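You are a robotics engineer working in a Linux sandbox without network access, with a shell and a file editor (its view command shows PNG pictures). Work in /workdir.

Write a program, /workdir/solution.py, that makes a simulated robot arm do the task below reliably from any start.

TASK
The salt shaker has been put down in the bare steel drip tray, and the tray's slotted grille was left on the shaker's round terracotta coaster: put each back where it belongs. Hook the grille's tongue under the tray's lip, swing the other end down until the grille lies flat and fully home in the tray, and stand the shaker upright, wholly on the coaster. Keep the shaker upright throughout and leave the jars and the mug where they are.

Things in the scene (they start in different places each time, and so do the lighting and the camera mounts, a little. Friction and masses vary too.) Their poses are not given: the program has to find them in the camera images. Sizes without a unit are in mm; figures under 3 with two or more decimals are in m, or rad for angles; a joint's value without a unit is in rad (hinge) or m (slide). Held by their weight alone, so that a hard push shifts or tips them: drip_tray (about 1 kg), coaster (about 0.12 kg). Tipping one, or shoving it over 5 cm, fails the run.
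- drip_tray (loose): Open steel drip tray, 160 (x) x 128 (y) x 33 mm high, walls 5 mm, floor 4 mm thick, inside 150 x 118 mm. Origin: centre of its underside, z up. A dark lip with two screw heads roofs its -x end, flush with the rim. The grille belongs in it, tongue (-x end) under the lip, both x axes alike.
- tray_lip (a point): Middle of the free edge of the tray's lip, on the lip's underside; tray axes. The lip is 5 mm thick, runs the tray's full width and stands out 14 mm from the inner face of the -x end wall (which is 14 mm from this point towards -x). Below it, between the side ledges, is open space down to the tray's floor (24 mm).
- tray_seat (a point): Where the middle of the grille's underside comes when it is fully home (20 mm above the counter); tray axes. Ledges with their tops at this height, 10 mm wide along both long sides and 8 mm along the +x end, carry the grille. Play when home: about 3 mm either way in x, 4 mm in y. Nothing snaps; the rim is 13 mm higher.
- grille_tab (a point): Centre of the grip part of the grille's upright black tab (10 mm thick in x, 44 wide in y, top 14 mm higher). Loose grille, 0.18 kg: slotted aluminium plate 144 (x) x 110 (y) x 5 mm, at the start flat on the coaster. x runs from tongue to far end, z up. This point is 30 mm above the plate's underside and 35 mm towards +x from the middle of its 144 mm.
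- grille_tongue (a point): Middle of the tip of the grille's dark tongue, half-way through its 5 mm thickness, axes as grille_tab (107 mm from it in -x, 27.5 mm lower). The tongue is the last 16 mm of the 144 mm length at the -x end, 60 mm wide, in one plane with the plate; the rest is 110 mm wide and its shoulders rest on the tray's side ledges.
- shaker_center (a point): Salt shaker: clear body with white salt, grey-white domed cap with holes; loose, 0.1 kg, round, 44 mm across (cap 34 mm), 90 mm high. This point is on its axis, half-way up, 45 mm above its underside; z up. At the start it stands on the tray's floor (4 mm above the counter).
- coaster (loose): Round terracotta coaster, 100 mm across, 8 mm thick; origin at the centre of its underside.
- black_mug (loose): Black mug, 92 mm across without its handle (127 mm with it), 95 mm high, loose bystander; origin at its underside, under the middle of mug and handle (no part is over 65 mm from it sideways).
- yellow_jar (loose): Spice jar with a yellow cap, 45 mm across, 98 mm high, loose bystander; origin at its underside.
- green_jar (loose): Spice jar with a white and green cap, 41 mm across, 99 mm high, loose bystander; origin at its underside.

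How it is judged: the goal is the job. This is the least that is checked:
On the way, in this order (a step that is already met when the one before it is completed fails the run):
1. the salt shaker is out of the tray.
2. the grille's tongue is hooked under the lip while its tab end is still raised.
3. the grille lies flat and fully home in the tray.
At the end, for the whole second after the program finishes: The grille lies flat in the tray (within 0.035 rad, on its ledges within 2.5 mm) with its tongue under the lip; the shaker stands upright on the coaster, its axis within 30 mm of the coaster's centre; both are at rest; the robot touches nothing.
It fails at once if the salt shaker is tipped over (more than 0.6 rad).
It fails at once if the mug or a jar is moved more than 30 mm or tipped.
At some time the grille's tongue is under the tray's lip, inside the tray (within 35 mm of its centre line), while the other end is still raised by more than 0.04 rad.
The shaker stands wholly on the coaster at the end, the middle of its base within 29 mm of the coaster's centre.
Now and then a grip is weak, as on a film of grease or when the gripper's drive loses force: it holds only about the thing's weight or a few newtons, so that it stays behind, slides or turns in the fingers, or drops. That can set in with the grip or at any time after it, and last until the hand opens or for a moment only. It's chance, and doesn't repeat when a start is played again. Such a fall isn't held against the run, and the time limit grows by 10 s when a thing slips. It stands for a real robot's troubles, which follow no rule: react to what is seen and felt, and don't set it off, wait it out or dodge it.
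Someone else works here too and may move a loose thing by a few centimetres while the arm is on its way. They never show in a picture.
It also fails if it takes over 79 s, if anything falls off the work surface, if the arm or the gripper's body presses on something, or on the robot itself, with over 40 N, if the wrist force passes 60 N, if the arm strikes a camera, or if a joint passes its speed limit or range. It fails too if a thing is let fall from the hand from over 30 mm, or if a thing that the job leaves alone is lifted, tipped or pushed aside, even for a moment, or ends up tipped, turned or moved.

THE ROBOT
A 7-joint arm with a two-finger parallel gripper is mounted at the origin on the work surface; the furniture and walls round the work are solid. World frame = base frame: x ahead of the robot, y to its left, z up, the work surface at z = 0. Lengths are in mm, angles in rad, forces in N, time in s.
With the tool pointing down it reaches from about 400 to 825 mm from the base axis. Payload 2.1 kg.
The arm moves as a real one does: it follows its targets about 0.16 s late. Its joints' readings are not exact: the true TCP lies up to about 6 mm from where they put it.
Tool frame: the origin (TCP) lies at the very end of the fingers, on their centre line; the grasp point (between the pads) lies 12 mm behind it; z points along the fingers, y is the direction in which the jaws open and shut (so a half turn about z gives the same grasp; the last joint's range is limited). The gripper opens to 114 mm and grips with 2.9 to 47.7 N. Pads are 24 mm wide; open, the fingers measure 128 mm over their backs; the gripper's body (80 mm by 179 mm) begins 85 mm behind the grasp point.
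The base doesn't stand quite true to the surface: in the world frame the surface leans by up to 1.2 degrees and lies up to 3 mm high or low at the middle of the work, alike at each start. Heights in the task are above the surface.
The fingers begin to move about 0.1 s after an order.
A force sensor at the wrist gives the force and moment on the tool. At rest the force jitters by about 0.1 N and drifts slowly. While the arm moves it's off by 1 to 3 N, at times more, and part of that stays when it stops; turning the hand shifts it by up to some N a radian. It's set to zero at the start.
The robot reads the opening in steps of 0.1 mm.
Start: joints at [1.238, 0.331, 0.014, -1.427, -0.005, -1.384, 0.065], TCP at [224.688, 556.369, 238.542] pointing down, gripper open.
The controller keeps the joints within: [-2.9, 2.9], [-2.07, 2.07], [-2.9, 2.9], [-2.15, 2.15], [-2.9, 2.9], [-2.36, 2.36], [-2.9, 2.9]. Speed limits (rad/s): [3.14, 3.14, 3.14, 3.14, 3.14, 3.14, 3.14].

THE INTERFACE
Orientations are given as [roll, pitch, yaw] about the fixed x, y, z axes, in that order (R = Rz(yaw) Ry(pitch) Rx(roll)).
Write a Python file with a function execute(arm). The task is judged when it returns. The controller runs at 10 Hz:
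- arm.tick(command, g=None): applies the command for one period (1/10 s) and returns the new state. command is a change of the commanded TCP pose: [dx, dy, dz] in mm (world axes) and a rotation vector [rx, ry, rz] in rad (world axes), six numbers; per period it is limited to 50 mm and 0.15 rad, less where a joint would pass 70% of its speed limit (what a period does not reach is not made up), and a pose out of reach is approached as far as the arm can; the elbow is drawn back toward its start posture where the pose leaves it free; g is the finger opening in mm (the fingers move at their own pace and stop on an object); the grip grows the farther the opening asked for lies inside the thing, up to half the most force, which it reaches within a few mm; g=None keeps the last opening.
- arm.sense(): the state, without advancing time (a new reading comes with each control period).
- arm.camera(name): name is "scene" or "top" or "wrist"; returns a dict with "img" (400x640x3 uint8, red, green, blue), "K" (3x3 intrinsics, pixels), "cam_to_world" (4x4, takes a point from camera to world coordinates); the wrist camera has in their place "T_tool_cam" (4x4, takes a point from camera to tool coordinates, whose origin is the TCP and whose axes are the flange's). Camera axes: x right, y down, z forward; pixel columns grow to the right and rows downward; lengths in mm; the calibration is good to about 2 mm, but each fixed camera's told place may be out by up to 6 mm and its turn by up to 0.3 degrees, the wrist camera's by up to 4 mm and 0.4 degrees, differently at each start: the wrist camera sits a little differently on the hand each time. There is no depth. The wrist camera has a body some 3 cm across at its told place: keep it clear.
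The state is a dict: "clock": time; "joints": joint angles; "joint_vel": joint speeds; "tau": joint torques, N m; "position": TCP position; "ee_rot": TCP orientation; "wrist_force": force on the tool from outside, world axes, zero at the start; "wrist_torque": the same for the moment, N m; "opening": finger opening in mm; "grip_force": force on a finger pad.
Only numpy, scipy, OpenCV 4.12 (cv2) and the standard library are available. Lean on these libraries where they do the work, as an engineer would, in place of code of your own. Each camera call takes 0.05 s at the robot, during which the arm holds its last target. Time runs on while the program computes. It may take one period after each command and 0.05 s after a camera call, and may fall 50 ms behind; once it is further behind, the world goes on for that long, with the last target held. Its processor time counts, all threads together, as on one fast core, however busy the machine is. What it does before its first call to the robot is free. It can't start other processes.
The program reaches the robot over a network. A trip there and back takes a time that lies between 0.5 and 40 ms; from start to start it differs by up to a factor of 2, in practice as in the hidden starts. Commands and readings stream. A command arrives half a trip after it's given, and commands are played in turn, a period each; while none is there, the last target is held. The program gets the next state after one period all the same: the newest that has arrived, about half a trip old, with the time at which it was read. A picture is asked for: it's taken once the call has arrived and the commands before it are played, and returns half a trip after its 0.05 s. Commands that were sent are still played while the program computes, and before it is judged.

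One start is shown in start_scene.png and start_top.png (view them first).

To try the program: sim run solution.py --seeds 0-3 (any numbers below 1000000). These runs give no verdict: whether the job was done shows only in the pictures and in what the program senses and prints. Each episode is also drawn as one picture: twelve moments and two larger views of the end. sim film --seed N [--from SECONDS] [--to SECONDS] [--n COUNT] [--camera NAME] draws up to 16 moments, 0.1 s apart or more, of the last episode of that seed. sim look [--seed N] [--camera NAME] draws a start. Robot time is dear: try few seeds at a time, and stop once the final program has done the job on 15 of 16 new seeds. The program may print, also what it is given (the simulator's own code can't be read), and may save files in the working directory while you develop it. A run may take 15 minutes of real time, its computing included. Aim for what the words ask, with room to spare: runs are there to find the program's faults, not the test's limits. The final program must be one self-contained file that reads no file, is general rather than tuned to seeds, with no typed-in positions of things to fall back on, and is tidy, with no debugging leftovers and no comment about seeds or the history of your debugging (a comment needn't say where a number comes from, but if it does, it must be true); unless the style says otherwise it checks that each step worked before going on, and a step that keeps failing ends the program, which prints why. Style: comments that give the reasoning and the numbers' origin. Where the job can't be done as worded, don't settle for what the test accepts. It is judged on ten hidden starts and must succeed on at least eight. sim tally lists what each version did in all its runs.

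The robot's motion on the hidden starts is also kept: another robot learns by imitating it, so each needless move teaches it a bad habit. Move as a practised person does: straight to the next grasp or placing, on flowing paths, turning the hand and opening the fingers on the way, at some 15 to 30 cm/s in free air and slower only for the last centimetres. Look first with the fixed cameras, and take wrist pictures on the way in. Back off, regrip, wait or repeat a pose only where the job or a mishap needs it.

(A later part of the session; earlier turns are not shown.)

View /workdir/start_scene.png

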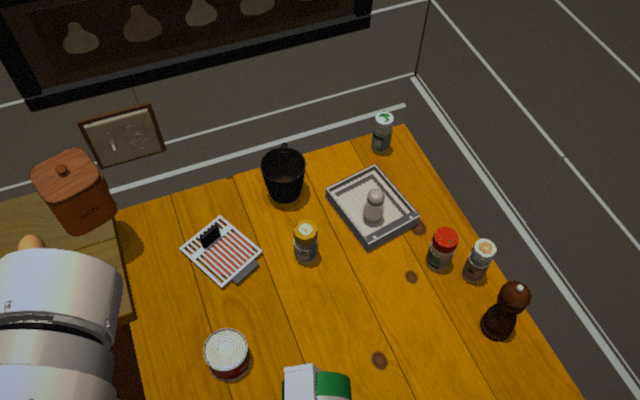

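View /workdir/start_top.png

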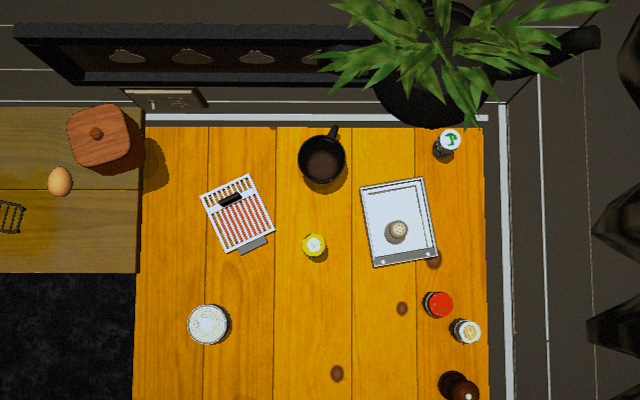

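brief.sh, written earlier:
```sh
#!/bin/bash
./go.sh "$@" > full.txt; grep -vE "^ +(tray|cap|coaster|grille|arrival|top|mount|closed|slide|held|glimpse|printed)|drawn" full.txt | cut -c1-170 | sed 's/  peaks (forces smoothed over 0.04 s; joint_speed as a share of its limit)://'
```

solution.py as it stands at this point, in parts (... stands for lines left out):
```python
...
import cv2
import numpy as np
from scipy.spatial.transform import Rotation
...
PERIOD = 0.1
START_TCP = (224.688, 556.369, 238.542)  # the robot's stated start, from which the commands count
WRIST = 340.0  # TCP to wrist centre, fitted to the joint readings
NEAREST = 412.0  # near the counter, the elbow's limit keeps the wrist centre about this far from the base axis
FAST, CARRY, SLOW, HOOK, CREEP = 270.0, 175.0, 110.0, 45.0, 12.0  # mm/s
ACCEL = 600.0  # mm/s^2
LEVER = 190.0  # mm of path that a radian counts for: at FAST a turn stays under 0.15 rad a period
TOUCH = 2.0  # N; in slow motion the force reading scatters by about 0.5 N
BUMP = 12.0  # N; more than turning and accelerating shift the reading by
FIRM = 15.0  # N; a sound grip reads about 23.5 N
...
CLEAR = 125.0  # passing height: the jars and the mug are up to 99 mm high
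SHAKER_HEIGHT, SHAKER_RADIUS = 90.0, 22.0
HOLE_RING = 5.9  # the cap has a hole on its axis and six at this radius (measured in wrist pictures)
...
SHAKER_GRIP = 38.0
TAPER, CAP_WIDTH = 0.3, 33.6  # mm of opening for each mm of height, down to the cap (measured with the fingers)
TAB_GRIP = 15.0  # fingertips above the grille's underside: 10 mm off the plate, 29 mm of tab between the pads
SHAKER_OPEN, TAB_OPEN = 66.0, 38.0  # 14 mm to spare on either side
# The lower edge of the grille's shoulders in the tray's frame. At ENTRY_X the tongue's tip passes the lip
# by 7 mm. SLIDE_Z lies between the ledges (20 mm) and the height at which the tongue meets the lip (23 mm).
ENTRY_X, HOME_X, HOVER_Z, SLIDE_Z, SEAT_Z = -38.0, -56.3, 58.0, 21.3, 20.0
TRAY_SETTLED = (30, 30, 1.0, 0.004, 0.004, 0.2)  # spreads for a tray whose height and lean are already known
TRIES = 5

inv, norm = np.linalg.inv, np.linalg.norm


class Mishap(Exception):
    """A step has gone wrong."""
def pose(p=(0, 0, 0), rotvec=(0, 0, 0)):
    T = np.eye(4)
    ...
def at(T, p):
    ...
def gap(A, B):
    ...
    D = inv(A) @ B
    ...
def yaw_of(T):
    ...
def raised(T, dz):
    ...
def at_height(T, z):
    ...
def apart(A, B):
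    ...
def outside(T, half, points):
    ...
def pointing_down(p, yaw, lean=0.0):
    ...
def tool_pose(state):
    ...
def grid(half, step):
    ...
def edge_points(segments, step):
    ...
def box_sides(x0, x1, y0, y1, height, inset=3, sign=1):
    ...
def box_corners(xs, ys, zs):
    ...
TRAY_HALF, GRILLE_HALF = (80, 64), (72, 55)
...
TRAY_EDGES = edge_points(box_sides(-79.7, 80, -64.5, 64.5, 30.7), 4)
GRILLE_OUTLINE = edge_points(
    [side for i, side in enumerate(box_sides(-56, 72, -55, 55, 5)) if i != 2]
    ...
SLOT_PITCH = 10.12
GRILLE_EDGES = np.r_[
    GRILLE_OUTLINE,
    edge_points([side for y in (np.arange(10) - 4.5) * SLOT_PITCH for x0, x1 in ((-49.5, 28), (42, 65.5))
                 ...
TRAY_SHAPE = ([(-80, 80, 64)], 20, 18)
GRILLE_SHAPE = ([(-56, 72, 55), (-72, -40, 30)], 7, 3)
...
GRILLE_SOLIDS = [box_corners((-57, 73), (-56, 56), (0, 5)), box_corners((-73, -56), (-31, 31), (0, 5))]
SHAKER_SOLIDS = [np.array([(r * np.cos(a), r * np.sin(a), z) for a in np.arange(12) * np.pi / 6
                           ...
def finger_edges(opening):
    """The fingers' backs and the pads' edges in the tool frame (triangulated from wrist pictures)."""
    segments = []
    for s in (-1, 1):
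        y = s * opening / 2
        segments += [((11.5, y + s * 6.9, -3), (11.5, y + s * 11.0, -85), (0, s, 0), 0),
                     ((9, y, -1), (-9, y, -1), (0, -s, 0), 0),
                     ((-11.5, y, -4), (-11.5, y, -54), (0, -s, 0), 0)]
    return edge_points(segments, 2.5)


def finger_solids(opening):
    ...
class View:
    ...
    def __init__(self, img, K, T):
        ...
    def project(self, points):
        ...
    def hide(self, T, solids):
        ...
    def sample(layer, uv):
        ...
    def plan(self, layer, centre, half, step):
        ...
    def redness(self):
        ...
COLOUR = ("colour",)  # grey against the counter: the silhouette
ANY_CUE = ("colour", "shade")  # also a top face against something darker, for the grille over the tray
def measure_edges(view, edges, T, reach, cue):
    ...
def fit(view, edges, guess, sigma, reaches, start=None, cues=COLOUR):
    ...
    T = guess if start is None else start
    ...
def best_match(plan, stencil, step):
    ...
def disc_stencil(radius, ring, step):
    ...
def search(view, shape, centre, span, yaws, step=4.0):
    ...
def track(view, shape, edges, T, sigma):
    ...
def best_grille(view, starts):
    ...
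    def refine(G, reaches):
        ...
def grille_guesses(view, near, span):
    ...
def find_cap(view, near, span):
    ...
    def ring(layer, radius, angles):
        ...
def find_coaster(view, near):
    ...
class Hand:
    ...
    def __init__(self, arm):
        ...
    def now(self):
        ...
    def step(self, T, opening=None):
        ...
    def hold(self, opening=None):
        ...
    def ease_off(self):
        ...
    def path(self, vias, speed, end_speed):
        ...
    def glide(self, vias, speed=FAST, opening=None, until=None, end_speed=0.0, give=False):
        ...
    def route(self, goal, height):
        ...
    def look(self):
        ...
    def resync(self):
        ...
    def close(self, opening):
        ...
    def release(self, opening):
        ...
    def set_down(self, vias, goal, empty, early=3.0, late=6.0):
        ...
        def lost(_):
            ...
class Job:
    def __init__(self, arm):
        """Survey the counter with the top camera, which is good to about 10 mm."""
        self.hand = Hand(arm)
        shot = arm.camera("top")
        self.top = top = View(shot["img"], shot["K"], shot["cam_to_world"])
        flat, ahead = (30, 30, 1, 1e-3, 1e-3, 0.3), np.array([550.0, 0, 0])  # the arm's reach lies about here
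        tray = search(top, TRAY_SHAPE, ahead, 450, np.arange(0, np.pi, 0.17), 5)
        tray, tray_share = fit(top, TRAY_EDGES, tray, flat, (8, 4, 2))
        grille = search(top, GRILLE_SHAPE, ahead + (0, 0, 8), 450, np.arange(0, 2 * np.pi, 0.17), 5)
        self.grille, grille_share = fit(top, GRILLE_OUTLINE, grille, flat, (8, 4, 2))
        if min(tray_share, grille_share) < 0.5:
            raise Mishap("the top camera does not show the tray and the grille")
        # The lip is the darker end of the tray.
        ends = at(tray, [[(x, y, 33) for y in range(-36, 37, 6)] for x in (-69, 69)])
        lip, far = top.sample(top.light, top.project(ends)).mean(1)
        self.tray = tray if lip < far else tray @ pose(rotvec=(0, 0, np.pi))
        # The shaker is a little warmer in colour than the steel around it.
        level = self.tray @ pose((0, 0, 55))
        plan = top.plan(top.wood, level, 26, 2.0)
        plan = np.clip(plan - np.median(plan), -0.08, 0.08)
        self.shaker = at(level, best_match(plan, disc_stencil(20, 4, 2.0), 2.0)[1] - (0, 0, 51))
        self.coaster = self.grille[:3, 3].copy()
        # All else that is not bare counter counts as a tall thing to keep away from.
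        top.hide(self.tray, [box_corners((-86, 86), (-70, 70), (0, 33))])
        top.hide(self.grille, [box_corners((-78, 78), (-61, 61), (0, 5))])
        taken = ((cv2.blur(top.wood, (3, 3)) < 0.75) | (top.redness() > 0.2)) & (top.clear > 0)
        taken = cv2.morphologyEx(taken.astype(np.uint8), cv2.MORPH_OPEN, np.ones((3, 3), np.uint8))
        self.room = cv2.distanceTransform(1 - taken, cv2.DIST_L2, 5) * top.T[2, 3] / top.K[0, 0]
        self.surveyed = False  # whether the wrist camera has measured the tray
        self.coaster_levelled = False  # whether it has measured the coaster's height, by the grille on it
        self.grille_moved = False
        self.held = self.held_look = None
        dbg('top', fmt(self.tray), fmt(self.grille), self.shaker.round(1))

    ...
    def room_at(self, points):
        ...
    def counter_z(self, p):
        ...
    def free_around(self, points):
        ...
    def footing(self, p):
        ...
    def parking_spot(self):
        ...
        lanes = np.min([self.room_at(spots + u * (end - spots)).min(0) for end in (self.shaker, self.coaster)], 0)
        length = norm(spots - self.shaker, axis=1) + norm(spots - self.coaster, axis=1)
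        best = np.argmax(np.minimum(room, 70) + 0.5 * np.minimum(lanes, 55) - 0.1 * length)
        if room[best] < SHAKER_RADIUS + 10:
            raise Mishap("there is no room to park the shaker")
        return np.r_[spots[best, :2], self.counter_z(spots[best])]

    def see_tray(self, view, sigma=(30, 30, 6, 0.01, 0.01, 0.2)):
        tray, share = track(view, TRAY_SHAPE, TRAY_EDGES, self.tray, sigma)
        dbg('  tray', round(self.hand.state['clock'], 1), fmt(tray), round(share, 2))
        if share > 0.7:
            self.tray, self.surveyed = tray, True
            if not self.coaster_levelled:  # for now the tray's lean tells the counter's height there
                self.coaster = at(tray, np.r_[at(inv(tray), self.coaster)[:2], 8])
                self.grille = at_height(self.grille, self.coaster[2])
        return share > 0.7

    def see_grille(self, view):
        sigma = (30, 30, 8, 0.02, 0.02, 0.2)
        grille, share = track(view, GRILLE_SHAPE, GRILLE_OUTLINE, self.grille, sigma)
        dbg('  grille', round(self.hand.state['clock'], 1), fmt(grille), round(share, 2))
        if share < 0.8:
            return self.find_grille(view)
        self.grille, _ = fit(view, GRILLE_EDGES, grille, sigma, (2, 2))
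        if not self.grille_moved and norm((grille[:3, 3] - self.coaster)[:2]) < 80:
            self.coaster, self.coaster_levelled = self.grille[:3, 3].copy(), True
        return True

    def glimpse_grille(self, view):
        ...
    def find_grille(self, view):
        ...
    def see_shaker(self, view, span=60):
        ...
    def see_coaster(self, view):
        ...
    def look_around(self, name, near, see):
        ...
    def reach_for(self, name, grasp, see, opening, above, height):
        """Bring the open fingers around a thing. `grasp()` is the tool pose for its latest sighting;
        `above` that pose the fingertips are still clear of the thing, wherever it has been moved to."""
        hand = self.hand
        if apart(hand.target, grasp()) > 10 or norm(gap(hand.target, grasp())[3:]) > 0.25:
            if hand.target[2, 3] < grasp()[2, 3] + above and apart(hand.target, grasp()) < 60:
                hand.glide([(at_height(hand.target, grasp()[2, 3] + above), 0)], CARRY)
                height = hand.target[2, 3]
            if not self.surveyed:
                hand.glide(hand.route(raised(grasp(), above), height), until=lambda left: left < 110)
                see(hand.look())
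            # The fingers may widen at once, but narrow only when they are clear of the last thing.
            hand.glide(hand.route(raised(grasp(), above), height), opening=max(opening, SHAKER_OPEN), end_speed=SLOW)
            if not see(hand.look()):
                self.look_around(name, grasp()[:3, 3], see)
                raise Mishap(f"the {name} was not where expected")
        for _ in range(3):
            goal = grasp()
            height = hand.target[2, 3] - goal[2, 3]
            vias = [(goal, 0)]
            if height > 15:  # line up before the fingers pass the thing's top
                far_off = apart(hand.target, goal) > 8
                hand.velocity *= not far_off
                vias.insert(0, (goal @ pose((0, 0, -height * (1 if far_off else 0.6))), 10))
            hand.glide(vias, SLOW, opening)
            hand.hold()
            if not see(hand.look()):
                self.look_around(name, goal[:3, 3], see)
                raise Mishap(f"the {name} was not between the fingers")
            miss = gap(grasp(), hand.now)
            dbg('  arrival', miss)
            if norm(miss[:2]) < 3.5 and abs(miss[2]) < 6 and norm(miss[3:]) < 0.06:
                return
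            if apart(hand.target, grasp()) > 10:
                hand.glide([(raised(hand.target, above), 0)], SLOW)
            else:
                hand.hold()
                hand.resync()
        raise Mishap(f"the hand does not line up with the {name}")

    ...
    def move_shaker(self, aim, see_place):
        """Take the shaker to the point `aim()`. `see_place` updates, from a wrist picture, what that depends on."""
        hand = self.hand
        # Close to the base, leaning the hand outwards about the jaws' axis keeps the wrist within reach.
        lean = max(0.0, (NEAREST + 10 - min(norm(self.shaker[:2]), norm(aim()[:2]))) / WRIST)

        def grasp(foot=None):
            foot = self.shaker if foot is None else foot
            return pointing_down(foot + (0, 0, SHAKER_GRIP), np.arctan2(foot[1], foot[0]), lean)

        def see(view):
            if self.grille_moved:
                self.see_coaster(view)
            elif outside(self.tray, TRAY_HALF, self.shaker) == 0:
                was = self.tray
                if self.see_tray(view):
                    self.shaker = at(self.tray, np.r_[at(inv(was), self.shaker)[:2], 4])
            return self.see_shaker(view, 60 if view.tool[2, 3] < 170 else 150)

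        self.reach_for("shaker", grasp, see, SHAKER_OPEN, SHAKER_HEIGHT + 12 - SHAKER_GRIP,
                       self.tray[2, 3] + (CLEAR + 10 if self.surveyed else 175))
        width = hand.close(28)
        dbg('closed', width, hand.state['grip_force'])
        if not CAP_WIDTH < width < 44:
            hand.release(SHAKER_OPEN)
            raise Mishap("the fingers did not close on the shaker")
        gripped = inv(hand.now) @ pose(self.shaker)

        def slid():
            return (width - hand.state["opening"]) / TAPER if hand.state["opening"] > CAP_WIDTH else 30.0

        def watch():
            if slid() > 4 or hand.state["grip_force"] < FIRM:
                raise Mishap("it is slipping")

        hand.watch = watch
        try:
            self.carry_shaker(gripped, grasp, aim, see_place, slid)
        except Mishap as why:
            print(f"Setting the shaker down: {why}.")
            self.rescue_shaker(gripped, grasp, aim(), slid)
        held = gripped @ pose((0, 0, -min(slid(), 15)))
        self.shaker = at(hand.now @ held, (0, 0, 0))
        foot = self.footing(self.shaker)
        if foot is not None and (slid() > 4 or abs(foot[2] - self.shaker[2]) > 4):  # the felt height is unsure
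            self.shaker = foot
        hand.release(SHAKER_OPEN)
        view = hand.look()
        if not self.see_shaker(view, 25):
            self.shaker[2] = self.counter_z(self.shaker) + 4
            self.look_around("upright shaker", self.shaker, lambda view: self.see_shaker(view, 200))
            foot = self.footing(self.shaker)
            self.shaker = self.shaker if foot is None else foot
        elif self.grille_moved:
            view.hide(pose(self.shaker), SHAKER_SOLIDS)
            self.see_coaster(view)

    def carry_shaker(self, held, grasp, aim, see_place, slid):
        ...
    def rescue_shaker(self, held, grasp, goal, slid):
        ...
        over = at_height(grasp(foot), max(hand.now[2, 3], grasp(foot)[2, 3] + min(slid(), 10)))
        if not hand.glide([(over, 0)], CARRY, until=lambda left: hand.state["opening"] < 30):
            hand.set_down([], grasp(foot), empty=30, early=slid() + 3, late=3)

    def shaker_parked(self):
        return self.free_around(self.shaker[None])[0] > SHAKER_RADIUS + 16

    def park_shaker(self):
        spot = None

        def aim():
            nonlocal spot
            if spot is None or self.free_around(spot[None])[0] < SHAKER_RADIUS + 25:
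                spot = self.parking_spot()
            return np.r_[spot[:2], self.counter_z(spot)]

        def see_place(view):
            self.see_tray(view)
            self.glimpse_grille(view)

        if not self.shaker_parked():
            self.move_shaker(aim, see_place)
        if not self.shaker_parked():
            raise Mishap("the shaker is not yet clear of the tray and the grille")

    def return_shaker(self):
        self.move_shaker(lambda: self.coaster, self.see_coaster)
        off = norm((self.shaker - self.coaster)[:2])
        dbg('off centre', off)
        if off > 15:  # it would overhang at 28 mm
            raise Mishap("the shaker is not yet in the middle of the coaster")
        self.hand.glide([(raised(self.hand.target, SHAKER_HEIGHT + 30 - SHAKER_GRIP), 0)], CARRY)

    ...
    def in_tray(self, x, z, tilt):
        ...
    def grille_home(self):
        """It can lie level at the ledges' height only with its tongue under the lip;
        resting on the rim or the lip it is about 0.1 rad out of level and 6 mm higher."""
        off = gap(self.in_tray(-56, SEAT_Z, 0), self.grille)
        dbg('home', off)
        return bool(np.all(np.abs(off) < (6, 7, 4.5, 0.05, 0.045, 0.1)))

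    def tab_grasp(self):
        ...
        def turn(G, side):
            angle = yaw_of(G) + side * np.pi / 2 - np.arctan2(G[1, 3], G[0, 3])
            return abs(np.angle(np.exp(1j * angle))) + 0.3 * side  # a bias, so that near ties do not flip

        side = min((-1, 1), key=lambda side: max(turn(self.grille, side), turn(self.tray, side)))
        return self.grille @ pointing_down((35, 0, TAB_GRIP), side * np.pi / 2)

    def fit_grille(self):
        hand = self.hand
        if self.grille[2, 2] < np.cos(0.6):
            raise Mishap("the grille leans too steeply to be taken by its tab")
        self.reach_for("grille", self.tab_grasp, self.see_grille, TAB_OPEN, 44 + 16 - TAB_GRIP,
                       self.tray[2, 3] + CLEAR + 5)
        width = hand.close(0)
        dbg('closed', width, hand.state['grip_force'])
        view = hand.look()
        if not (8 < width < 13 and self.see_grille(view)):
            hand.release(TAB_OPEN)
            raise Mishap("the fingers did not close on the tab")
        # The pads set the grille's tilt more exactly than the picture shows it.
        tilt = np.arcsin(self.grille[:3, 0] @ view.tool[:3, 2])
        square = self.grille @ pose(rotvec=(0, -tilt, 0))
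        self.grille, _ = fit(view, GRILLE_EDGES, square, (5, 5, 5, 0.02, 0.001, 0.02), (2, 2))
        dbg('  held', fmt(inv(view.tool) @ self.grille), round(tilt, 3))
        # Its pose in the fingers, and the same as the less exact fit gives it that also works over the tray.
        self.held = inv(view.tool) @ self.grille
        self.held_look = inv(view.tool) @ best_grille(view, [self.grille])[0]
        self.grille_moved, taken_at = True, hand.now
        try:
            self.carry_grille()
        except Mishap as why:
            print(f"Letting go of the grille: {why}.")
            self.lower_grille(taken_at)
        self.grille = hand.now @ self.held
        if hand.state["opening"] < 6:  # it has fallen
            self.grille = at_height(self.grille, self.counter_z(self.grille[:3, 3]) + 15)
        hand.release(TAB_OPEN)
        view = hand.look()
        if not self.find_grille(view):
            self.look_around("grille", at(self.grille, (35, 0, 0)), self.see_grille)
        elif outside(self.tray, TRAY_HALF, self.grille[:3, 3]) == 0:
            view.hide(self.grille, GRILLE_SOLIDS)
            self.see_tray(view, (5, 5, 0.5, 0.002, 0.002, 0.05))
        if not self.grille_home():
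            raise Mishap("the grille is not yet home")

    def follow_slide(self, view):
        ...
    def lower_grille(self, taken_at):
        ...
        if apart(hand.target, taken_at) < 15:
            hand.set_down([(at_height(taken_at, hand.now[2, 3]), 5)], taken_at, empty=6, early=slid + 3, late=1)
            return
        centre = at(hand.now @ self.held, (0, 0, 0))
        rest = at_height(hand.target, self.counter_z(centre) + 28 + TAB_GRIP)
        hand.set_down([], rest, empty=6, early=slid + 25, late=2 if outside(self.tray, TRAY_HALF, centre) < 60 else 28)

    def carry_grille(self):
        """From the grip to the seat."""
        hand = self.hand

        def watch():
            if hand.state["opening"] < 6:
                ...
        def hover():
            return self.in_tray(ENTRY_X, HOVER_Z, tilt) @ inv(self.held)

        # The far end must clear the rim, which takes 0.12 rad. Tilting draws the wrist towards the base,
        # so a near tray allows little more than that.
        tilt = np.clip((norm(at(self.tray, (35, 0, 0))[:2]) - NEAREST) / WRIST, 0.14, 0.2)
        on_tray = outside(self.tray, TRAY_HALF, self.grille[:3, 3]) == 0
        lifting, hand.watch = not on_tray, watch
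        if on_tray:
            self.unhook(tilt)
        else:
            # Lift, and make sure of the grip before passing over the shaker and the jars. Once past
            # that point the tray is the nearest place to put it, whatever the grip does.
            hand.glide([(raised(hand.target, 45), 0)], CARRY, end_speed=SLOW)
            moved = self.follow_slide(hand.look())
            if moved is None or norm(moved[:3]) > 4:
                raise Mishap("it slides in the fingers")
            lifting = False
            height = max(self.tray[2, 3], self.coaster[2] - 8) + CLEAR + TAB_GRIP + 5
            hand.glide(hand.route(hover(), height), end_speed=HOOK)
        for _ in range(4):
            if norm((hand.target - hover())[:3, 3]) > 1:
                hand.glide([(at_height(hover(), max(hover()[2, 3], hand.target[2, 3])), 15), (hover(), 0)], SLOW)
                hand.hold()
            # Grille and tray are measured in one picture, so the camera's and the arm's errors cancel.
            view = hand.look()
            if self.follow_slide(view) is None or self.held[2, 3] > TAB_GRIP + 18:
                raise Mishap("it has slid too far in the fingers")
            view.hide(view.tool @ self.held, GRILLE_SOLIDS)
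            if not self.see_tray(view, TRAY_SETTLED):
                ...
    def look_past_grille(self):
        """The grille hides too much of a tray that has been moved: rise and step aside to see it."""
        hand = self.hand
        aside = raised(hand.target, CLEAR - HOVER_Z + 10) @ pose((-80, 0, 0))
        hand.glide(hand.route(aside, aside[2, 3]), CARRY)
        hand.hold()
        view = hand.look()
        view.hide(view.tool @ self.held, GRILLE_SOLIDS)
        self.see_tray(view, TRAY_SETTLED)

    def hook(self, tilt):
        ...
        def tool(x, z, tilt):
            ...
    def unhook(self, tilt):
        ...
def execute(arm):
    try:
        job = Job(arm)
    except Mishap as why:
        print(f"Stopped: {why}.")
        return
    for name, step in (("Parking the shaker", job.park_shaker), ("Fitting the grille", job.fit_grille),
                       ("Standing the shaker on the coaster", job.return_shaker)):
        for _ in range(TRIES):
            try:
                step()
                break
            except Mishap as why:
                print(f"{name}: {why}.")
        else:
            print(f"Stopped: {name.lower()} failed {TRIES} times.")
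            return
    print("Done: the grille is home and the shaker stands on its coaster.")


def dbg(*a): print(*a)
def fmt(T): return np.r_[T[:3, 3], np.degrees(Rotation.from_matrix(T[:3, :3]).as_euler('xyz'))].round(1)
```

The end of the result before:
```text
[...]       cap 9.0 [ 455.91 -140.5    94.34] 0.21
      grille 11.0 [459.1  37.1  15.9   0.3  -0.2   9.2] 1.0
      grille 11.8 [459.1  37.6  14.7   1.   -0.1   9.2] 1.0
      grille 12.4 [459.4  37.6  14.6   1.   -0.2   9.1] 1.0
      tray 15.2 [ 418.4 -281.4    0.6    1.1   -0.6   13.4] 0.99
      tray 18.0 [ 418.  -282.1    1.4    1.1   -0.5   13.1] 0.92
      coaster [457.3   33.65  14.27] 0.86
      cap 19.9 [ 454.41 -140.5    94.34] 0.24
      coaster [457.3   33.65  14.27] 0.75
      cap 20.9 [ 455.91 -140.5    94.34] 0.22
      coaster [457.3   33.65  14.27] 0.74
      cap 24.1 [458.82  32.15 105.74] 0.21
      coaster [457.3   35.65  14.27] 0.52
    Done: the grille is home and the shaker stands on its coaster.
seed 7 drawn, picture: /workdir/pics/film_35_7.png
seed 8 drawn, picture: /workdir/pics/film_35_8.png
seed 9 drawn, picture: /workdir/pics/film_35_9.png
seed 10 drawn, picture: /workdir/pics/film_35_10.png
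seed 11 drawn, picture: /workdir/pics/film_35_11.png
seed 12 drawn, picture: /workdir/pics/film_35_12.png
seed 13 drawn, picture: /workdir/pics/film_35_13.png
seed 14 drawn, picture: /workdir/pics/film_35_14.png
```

```bash
cd /workdir; python3 - <<'E'
s=open('solution.py').read()
def rep(a,b):
    global s
    assert s.count(a)==1,(a,s.count(a))
    s=s.replace(a,b)
rep('''((11.5, y + s * 6.9, -3), (11.5, y + s * 11.0, -85), (0, s, 0), 0),
                     ((9, y, -1), (-9, y, -1), (0, -s, 0), 0),
                     ((-11.5, y, -4), (-11.5, y, -54), (0, -s, 0), 0)]''','''((11.5, y + s * 6.9, -4.5), (11.5, y + s * 11.0, -86.5), (0, s, 0), 0),
                     ((9, y, -2.5), (-9, y, -2.5), (0, -s, 0), 0),
                     ((-11.5, y, -5.5), (-11.5, y, -55.5), (0, -s, 0), 0)]''')
i=s.index("    def see_tray(");j=s.index("    def see_grille(")
s=s[:i]+'''    def see_tray(self, view):
        """The first three sightings, with the hand empty, settle its height and lean. Later it is
        partly hidden, and only its place on the counter is updated."""
        measuring = len(self.tray_heights) < 3 and not self.grille_moved
        sigma = (30, 30, 6, 0.01, 0.01, 0.2) if measuring else (30, 30, 0.2, 0.001, 0.001, 0.2)
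        tray, share = track(view, TRAY_SHAPE, TRAY_EDGES, self.tray, sigma)
        dbg('  tray', round(self.hand.state['clock'], 1), fmt(tray), round(share, 2))
        if share < 0.7:
            return False
        if measuring:
            self.tray_heights.append(tray[2, 3])
            tray = at_height(tray, np.median(self.tray_heights))
        self.tray = tray
        if not self.coaster_levelled:  # for now the tray's lean tells the counter's height there
            self.coaster = at(tray, np.r_[at(inv(tray), self.coaster)[:2], 8])
            self.grille = at_height(self.grille, self.coaster[2])
        return True

'''+s[j:]
rep("        self.surveyed = False  # whether the wrist camera has measured the tray\n","        self.tray_heights = []  # as measured by the wrist camera\n")
rep("if not self.surveyed:","if not self.tray_heights:  # the first approach: an early picture, with the whole tray in it")
rep("if self.surveyed else","if self.tray_heights else")
s=s.replace(", TRAY_SETTLED)",")").replace("self.see_tray(view, (5, 5, 0.5, 0.002, 0.002, 0.05))","self.see_tray(view)")
rep("TRAY_SETTLED = (30, 30, 1.0, 0.004, 0.004, 0.2)  # spreads for a tray whose height and lean are already known\n","")
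rep('''resting on the rim or the lip it is about 0.1 rad out of level and 6 mm higher."""''','''resting on the rim or the lip it is about 0.1 rad out of level and 6 mm higher.
        Over the tray the fit reads about 2.5 mm low."""''')
rep("self.in_tray(-56, SEAT_Z, 0), self.grille)","self.in_tray(-56, SEAT_Z - 2.5, 0), self.grille)")
rep("(6, 7, 4.5, 0.05, 0.045, 0.1)","(6, 7, 4, 0.055, 0.05, 0.1)")
open('solution.py','w').write(s)
E
cat > moved.txt <<'E'

_rng=np.random.default_rng()
def _sh():
    a=_rng.uniform(0,6.28);d=np.array([np.cos(a),np.sin(a),0])*35;return d
def _mv(T,d): return pose(T[:3,3]+d,(0,0,_rng.uniform(-.15,.15)))@pose(-T[:3,3])@T
def _wrap(name,f):
    o=getattr(Job,name);done=[]
    def g(self,*a):
        if not done: done.append(1);d=_sh();print('SHIFT',name,d);f(self,d)
        return o(self,*a)
    setattr(Job,name,g)
def _a(j,d): j.shaker=j.shaker+d;j.tray=_mv(j.tray,d)
def _b(j,d): j.grille=_mv(j.grille,d);j.coaster=j.coaster+d
def _c(j,d): j.tray=_mv(j.tray,d)
def _d(j,d): j.shaker=j.shaker+d;j.coaster=j.coaster+_sh()
_wrap('park_shaker',_a);_wrap('fit_grille',_b);_wrap('carry_grille',_c);_wrap('return_shaker',_d)
E
./brief.sh 15-18 moved.txt;  grep -E "^seed|SHIFT|tray|arriv" full.txt | cut -c1-110
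```

```text
seed 15: ran (27.96 s, 0.05 s of it while the program computed)
 {'wrist_N': 15.26, 'joint_speed': 0.46}
    SHIFT park_shaker [-29.99  18.05   0.  ]
    set down 8.0 -1.7
    SHIFT fit_grille [14.09 32.04  0.  ]
    SHIFT carry_grille [ 2.77 34.89  0.  ]
    set down 18.6 -1.7
      find grille 19.0 [455.5  47.7  28.4   0.7   1.7 -14.6] 0.65 1
    home [ 1.79  0.27  1.57 -0.    0.01  0.01]
    SHIFT return_shaker [-32.49 -13.01   0.  ]
    set down 25.3 2.0
    off centre 5.807067355803542
    Done: the grille is home and the shaker stands on its coaster.
seed 16: ran (32.57 s, 0.05 s of it while the program computed)
 {'wrist_N': 9.29, 'joint_speed': 0.47}
    SHIFT park_shaker [-22.94  26.43   0.  ]
    Setting the shaker down: it is slipping.
    set down 6.7 1.5
    Parking the shaker: the shaker is not yet clear of the tray and the grille.
    set down 10.3 1.0
    SHIFT fit_grille [10.6  33.36  0.  ]
    SHIFT carry_grille [34.57  5.44  0.  ]
    Letting go of the grille: the grip is weak.
    set down 15.6 0.6
      find grille 16.0 [453.9  30.6  15.1   1.2   0.7 -19.2] 0.97 1
    home [-63.09 323.2   -8.91   0.01   0.01  -0.13]
    Fitting the grille: the grille is not yet home.
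    set down 23.1 -1.4
      find grille 23.4 [ 416.6 -301.3   19.4    1.8    0.6   -4.3] 0.73 1
    home [-0.74  2.38 -0.21  0.02  0.01  0.01]
    SHIFT return_shaker [-31.43  15.39   0.  ]
    set down 30.0 0.3
    off centre 0.5732583933845746
    Done: the grille is home and the shaker stands on its coaster.
seed 17: ran (29.83 s, 0.11 s of it while the program computed)
 {'wrist_N': 9.9, 'joint_speed': 0.47}
    SHIFT park_shaker [ 18.04 -30.     0.  ]
    set down 8.3 -4.4
    SHIFT fit_grille [-33.88   8.78   0.  ]
    SHIFT carry_grille [-28.68  20.06   0.  ]
    set down 19.0 -0.8
      find grille 19.4 [457.6  28.8  26.3   1.2   0.7  -3.7] 0.75 1
    home [-0.36  0.67  0.05  0.01  0.01  0.  ]
    SHIFT return_shaker [17.51 30.3   0.  ]
    Standing the shaker on the coaster: the shaker was not where expected.
    set down 27.2 0.8
    off centre 2.5763961946723675
    Done: the grille is home and the shaker stands on its coaster.
seed 18: ran (29.34 s)
 {'wrist_N': 11.48, 'joint_speed': 0.39}
    SHIFT park_shaker [-18.69 -29.59   0.  ]
    set down 8.7 -0.8
    SHIFT fit_grille [-5.24 34.61  0.  ]
    SHIFT carry_grille [35.    0.12  0.  ]
    set down 19.4 -0.9
      find grille 19.8 [ 433.2 -280.8   19.5    1.2    0.9  -13.8] 0.8 1
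    home [-1.54  1.15 -0.44  0.    0.01  0.  ]
    SHIFT return_shaker [-1.07 34.98  0.  ]
    set down 26.7 0.3
    off centre 1.6209227643976076
    Done: the grille is home and the shaker stands on its coaster.
4 run
seed 15: ran (27.96 s, 0.05 s of it while the program computed)
    SHIFT park_shaker [-29.99  18.05   0.  ]
      tray 2.5 [450.9  44.2   9.7   0.4   0.1 -15.2] 0.72
      tray 3.4 [451.7  48.4   9.3   0.7   0.5 -15. ] 0.99
      tray 4.6 [452.8  48.5   9.6   0.7   0.8 -15. ] 0.95
      arrival [-1.19  0.58 -1.17 -0.   -0.    0.  ]
      tray 6.5 [451.2  48.3   9.5   0.7   0.8 -15.1] 0.79
    SHIFT fit_grille [14.09 32.04  0.  ]
      arrival [-1.37 -0.33 -1.13 -0.    0.    0.  ]
    SHIFT carry_grille [ 2.77 34.89  0.  ]
      tray 15.1 [453.4  46.7   9.3   0.7   0.9 -15. ] 0.99
      tray 15.9 [453.1  47.5   9.3   0.7   0.9 -14.9] 1.0
      tray 19.0 [453.5  48.2   9.3   0.7   0.9 -15. ] 1.0
    SHIFT return_shaker [-32.49 -13.01   0.  ]
      arrival [-2.67  0.05 -1.34 -0.   -0.    0.  ]
seed 16: ran (32.57 s, 0.05 s of it while the program computed)
    SHIFT park_shaker [-22.94  26.43   0.  ]
      tray 3.8 [ 414.9 -305.9    0.7    0.8    0.7   -4.8] 0.99
      tray 4.7 [ 416.1 -303.3    1.5    0.8    0.5   -4.6] 1.0
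      tray 5.7 [ 416.4 -303.6    2.     0.8    0.1   -4.5] 0.93
      arrival [-1.59  0.13 -0.54 -0.   -0.    0.  ]
    Parking the shaker: the shaker is not yet clear of the tray and the grille.
      tray 7.4 [ 416.1 -303.8    1.6    0.8    0.1   -4.5] 0.91
      arrival [ 0.2   0.05 -1.31  0.    0.    0.  ]
      tray 9.0 [ 416.  -303.9    1.6    0.9    0.1   -4.4] 1.0
    SHIFT fit_grille [10.6  33.36  0.  ]
      arrival [ 0.05  0.51 -0.31 -0.   -0.01  0.  ]
    SHIFT carry_grille [34.57  5.44  0.  ]
      arrival [ 0.7   1.18  1.68 -0.01 -0.    0.  ]
      tray 19.6 [ 416.6 -303.6    1.7    0.9    0.1   -4.4] 0.97
      tray 20.4 [ 416.5 -303.     1.8    0.9    0.1   -4.3] 1.0
      tray 23.4 [ 417.2 -303.5    2.1    0.9    0.1   -4.6] 0.97
    SHIFT return_shaker [-31.43  15.39   0.  ]
      arrival [-1.77  0.7  -1.35 -0.    0.    0.  ]
seed 17: ran (29.83 s, 0.11 s of it while the program computed)
    SHIFT park_shaker [ 18.04 -30.     0.  ]
      tray 2.8 [456.5  25.2   7.1   0.3   0.3  -4.1] 1.0
      tray 3.6 [456.7  28.2   8.5   0.3  -0.2  -3.8] 1.0
      tray 4.5 [456.9  28.7   8.5   0.3   0.2  -4. ] 0.99
      arrival [-1.26  0.4  -0.71  0.   -0.    0.  ]
      tray 6.6 [458.   29.6   8.5   0.3   0.2  -4.1] 0.96
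    SHIFT fit_grille [-33.88   8.78   0.  ]
      arrival [-0.74  1.28 -0.17 -0.   -0.01  0.  ]
    SHIFT carry_grille [-28.68  20.06   0.  ]
      tray 15.8 [457.1  26.6   8.5   0.3   0.2  -4. ] 0.97
      tray 16.6 [456.9  27.4   8.5   0.4   0.2  -3.8] 0.96
      tray 19.4 [457.8  28.2   8.7   0.4   0.2  -3.9] 1.0
    SHIFT return_shaker [17.51 30.3   0.  ]
      arrival [-1.01  0.45 -0.97 -0.   -0.    0.  ]
seed 18: ran (29.34 s)
    SHIFT park_shaker [-18.69 -29.59   0.  ]
      tray 4.0 [ 432.5 -284.8    2.5    0.9    0.6  -14.1] 1.0
      tray 4.7 [ 433.1 -281.5    1.6    0.8    0.1  -13.8] 1.0
      tray 5.8 [ 433.5 -281.7    1.9    0.9    0.   -13.8] 0.91
      arrival [-1.42  0.56 -1.31 -0.   -0.    0.  ]
      tray 7.3 [ 434.5 -281.9    1.8    0.9    0.   -13.6] 1.0
    SHIFT fit_grille [-5.24 34.61  0.  ]
      arrival [-0.66  0.46 -0.5  -0.   -0.   -0.  ]
    SHIFT carry_grille [35.    0.12  0.  ]
      tray 15.9 [ 433.9 -282.3    2.     0.9    0.1  -14. ] 0.99
      tray 16.8 [ 433.6 -282.     2.     1.     0.1  -13.8] 1.0
      tray 19.8 [ 434.5 -282.     2.4    0.9    0.1  -13.9] 0.97
    SHIFT return_shaker [-1.07 34.98  0.  ]
      arrival [-1.45 -0.57 -1.19 -0.   -0.   -0.  ]
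seed 15 drawn, picture: /workdir/pics/film_39_15.png
seed 16 drawn, picture: /workdir/pics/film_39_16.png
seed 17 drawn, picture: /workdir/pics/film_39_17.png
seed 18 drawn, picture: /workdir/pics/film_39_18.png
```

```bash
cd /workdir; cat > drop.tpl <<'E'

_st={'n':None,'job':None}
_oi=Job.__init__
def _ni(self,arm): _st['job']=self;_oi(self,arm)
Job.__init__=_ni
_os=Hand.step
def _ns(self,T,opening=None):
    j=_st['job']
    if _st['n'] is None and j.held is not None and self.state['opening']<11:
        p=at(inv(j.tray),(self.now@j.held)[:3,3]);d=norm(p[:2]);z=p[2]
        if COND: _st['n']=0;print('DROP',self.state['clock'],p)
    if _st['n'] is not None and _st['n']<5:
        _st['n']+=1
        if opening is None: opening=16 if _st['n']<3 else 0
    _os(self,T,opening)
Hand.step=_ns
E
i=19; for c in "z>50" "d<90" "d<25 and z<95" "d<25 and z<45"; do sed "s/COND/$c/" drop.tpl > drop.txt; echo "== $c"; ./brief.sh $i drop.txt; cp full.txt full$i.txt; i=$((i+1)); done; ls -t pics | head -4
```

```text
== z>50
seed 19: ran (33.11 s, 0.61 s of it while the program computed)
 {'wrist_N': 10.53, 'joint_speed': 0.48}
    set down 8.8 0.9
    DROP 13.625 [-37.39 336.45  56.97]
    Letting go of the grille: it has slipped out.
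      find grille 14.5 [ 597.6 -163.2   35.1    6.2    3.7   87.7] 0.36 5
    home [-17.71 334.96  -7.27   0.01  -0.    -0.  ]
    Fitting the grille: the grille is not yet home.
    set down 23.9 -0.6
      find grille 24.3 [ 401.4 -275.4   19.1    1.5    0.9  -14.2] 0.71 1
    home [-0.05  1.27 -0.92  0.01  0.01  0.01]
    set down 30.5 0.1
    off centre 1.7607421703008206
    Done: the grille is home and the shaker stands on its coaster.
1 run
== d<90
seed 20: ran (35.93 s, 1.1 s of it while the program computed)
 {'wrist_N': 10.56, 'joint_speed': 0.47}
    Setting the shaker down: it is slipping.
    set down 7.1 -0.5
    Parking the shaker: the shaker is not yet clear of the tray and the grille.
    set down 10.8 1.0
    DROP 16.9917 [ 20.75  71.23 128.81]
    Letting go of the grille: it has slipped out.
      find grille 17.9 [ 427.1 -291.8   23.1   -0.7  -12.2   -0.1] 0.6 5
      find grille 20.0 [ 424.9 -292.3   34.8    3.5   -0.2    0.9] 0.81 2
    home [19.89  8.92 13.92  0.04 -0.01 -0.01]
    Fitting the grille: the grille is not yet home.
      find grille 21.0 [ 425.3 -292.8   34.5    2.8   -0.     0.9] 0.77 1
      find grille 21.8 [ 425.8 -293.5   34.3    2.1   -0.3    0.9] 0.78 1
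      find grille 22.3 [ 425.8 -293.4   33.7    1.5    0.1    0.9] 0.81 1
    set down 26.7 -1.8
      find grille 27.1 [ 406.5 -301.5   19.9    1.6    0.2    2.3] 0.74 1
    home [-0.53  0.16 -0.86  0.   -0.    0.01]
    set down 33.3 -0.0
    off centre 1.7000125550421237
    Done: the grille is home and the shaker stands on its coaster.
1 run
== d<25 and z<95
seed 21: ran (33.6 s, 0.33 s of it while the program computed)
 {'wrist_N': 30.21, 'joint_speed': 0.55}
    set down 7.3 -1.1
    DROP 13.7917 [18.55  0.6  80.32]
    Letting go of the grille: it has slipped out.
      find grille 14.7 [489.6  34.3  39.9   0.8   2.3 -13.5] 0.8 2
    home [34.44  1.93 13.73  0.    0.03 -0.  ]
    Fitting the grille: the grille is not yet home.
    Fitting the grille: the hand met something.
      find grille 18.3 [495.7  33.4  35.2   0.9  -8.  -13.9] 0.8 2
      find grille 19.4 [495.7  33.1  34.5   0.7  -7.6 -13.9] 0.76 1
      find grille 20.0 [494.8  33.4  34.1   1.3  -7.8 -13.8] 0.77 1
    set down 24.5 -2.5
      find grille 24.9 [455.7  40.7  27.7   2.6   0.  -13.8] 0.71 1
    home [ 0.27  0.05  1.44  0.03 -0.   -0.01]
    set down 31.0 0.3
    off centre 3.1339338947599966
    Done: the grille is home and the shaker stands on its coaster.
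1 run
== d<25 and z<45
seed 22: ran (34.13 s, 0.19 s of it while the program computed)
 {'wrist_N': 15.49, 'joint_speed': 0.49}
    set down 8.8 0.3
    DROP 15.95 [16.86  0.12 42.97]
    Taking the grille out again: the hand met something.
    Letting go of the grille: the hand met something.
    set down 18.3 2.1
      find grille 18.7 [ 407.  -276.5   18.4    1.4    0.8    6.3] 0.64 1
    home [ -2.68 -10.1   -1.86   0.01   0.02  -0.  ]
    Fitting the grille: the grille is not yet home.
      find grille 19.4 [ 406.4 -267.6   20.3    1.7   -0.4    6.1] 0.68 1
      find grille 19.9 [ 406.2 -267.6   20.     1.7   -0.5    6.1] 0.67 1
      find grille 20.5 [ 406.1 -267.4   19.8    1.5   -0.3    6.2] 0.66 1
    set down 25.4 -2.2
      find grille 25.8 [ 408.6 -266.    19.8    1.5   -0.1    6.5] 0.69 1
    home [-0.08 -0.56 -0.65  0.01  0.    0.01]
    set down 31.5 0.2
    off centre 2.912432207568488
    Done: the grille is home and the shaker stands on its coaster.
1 run
film_43_22.png
film_42_21.png
film_41_20.png
film_40_19.png
```

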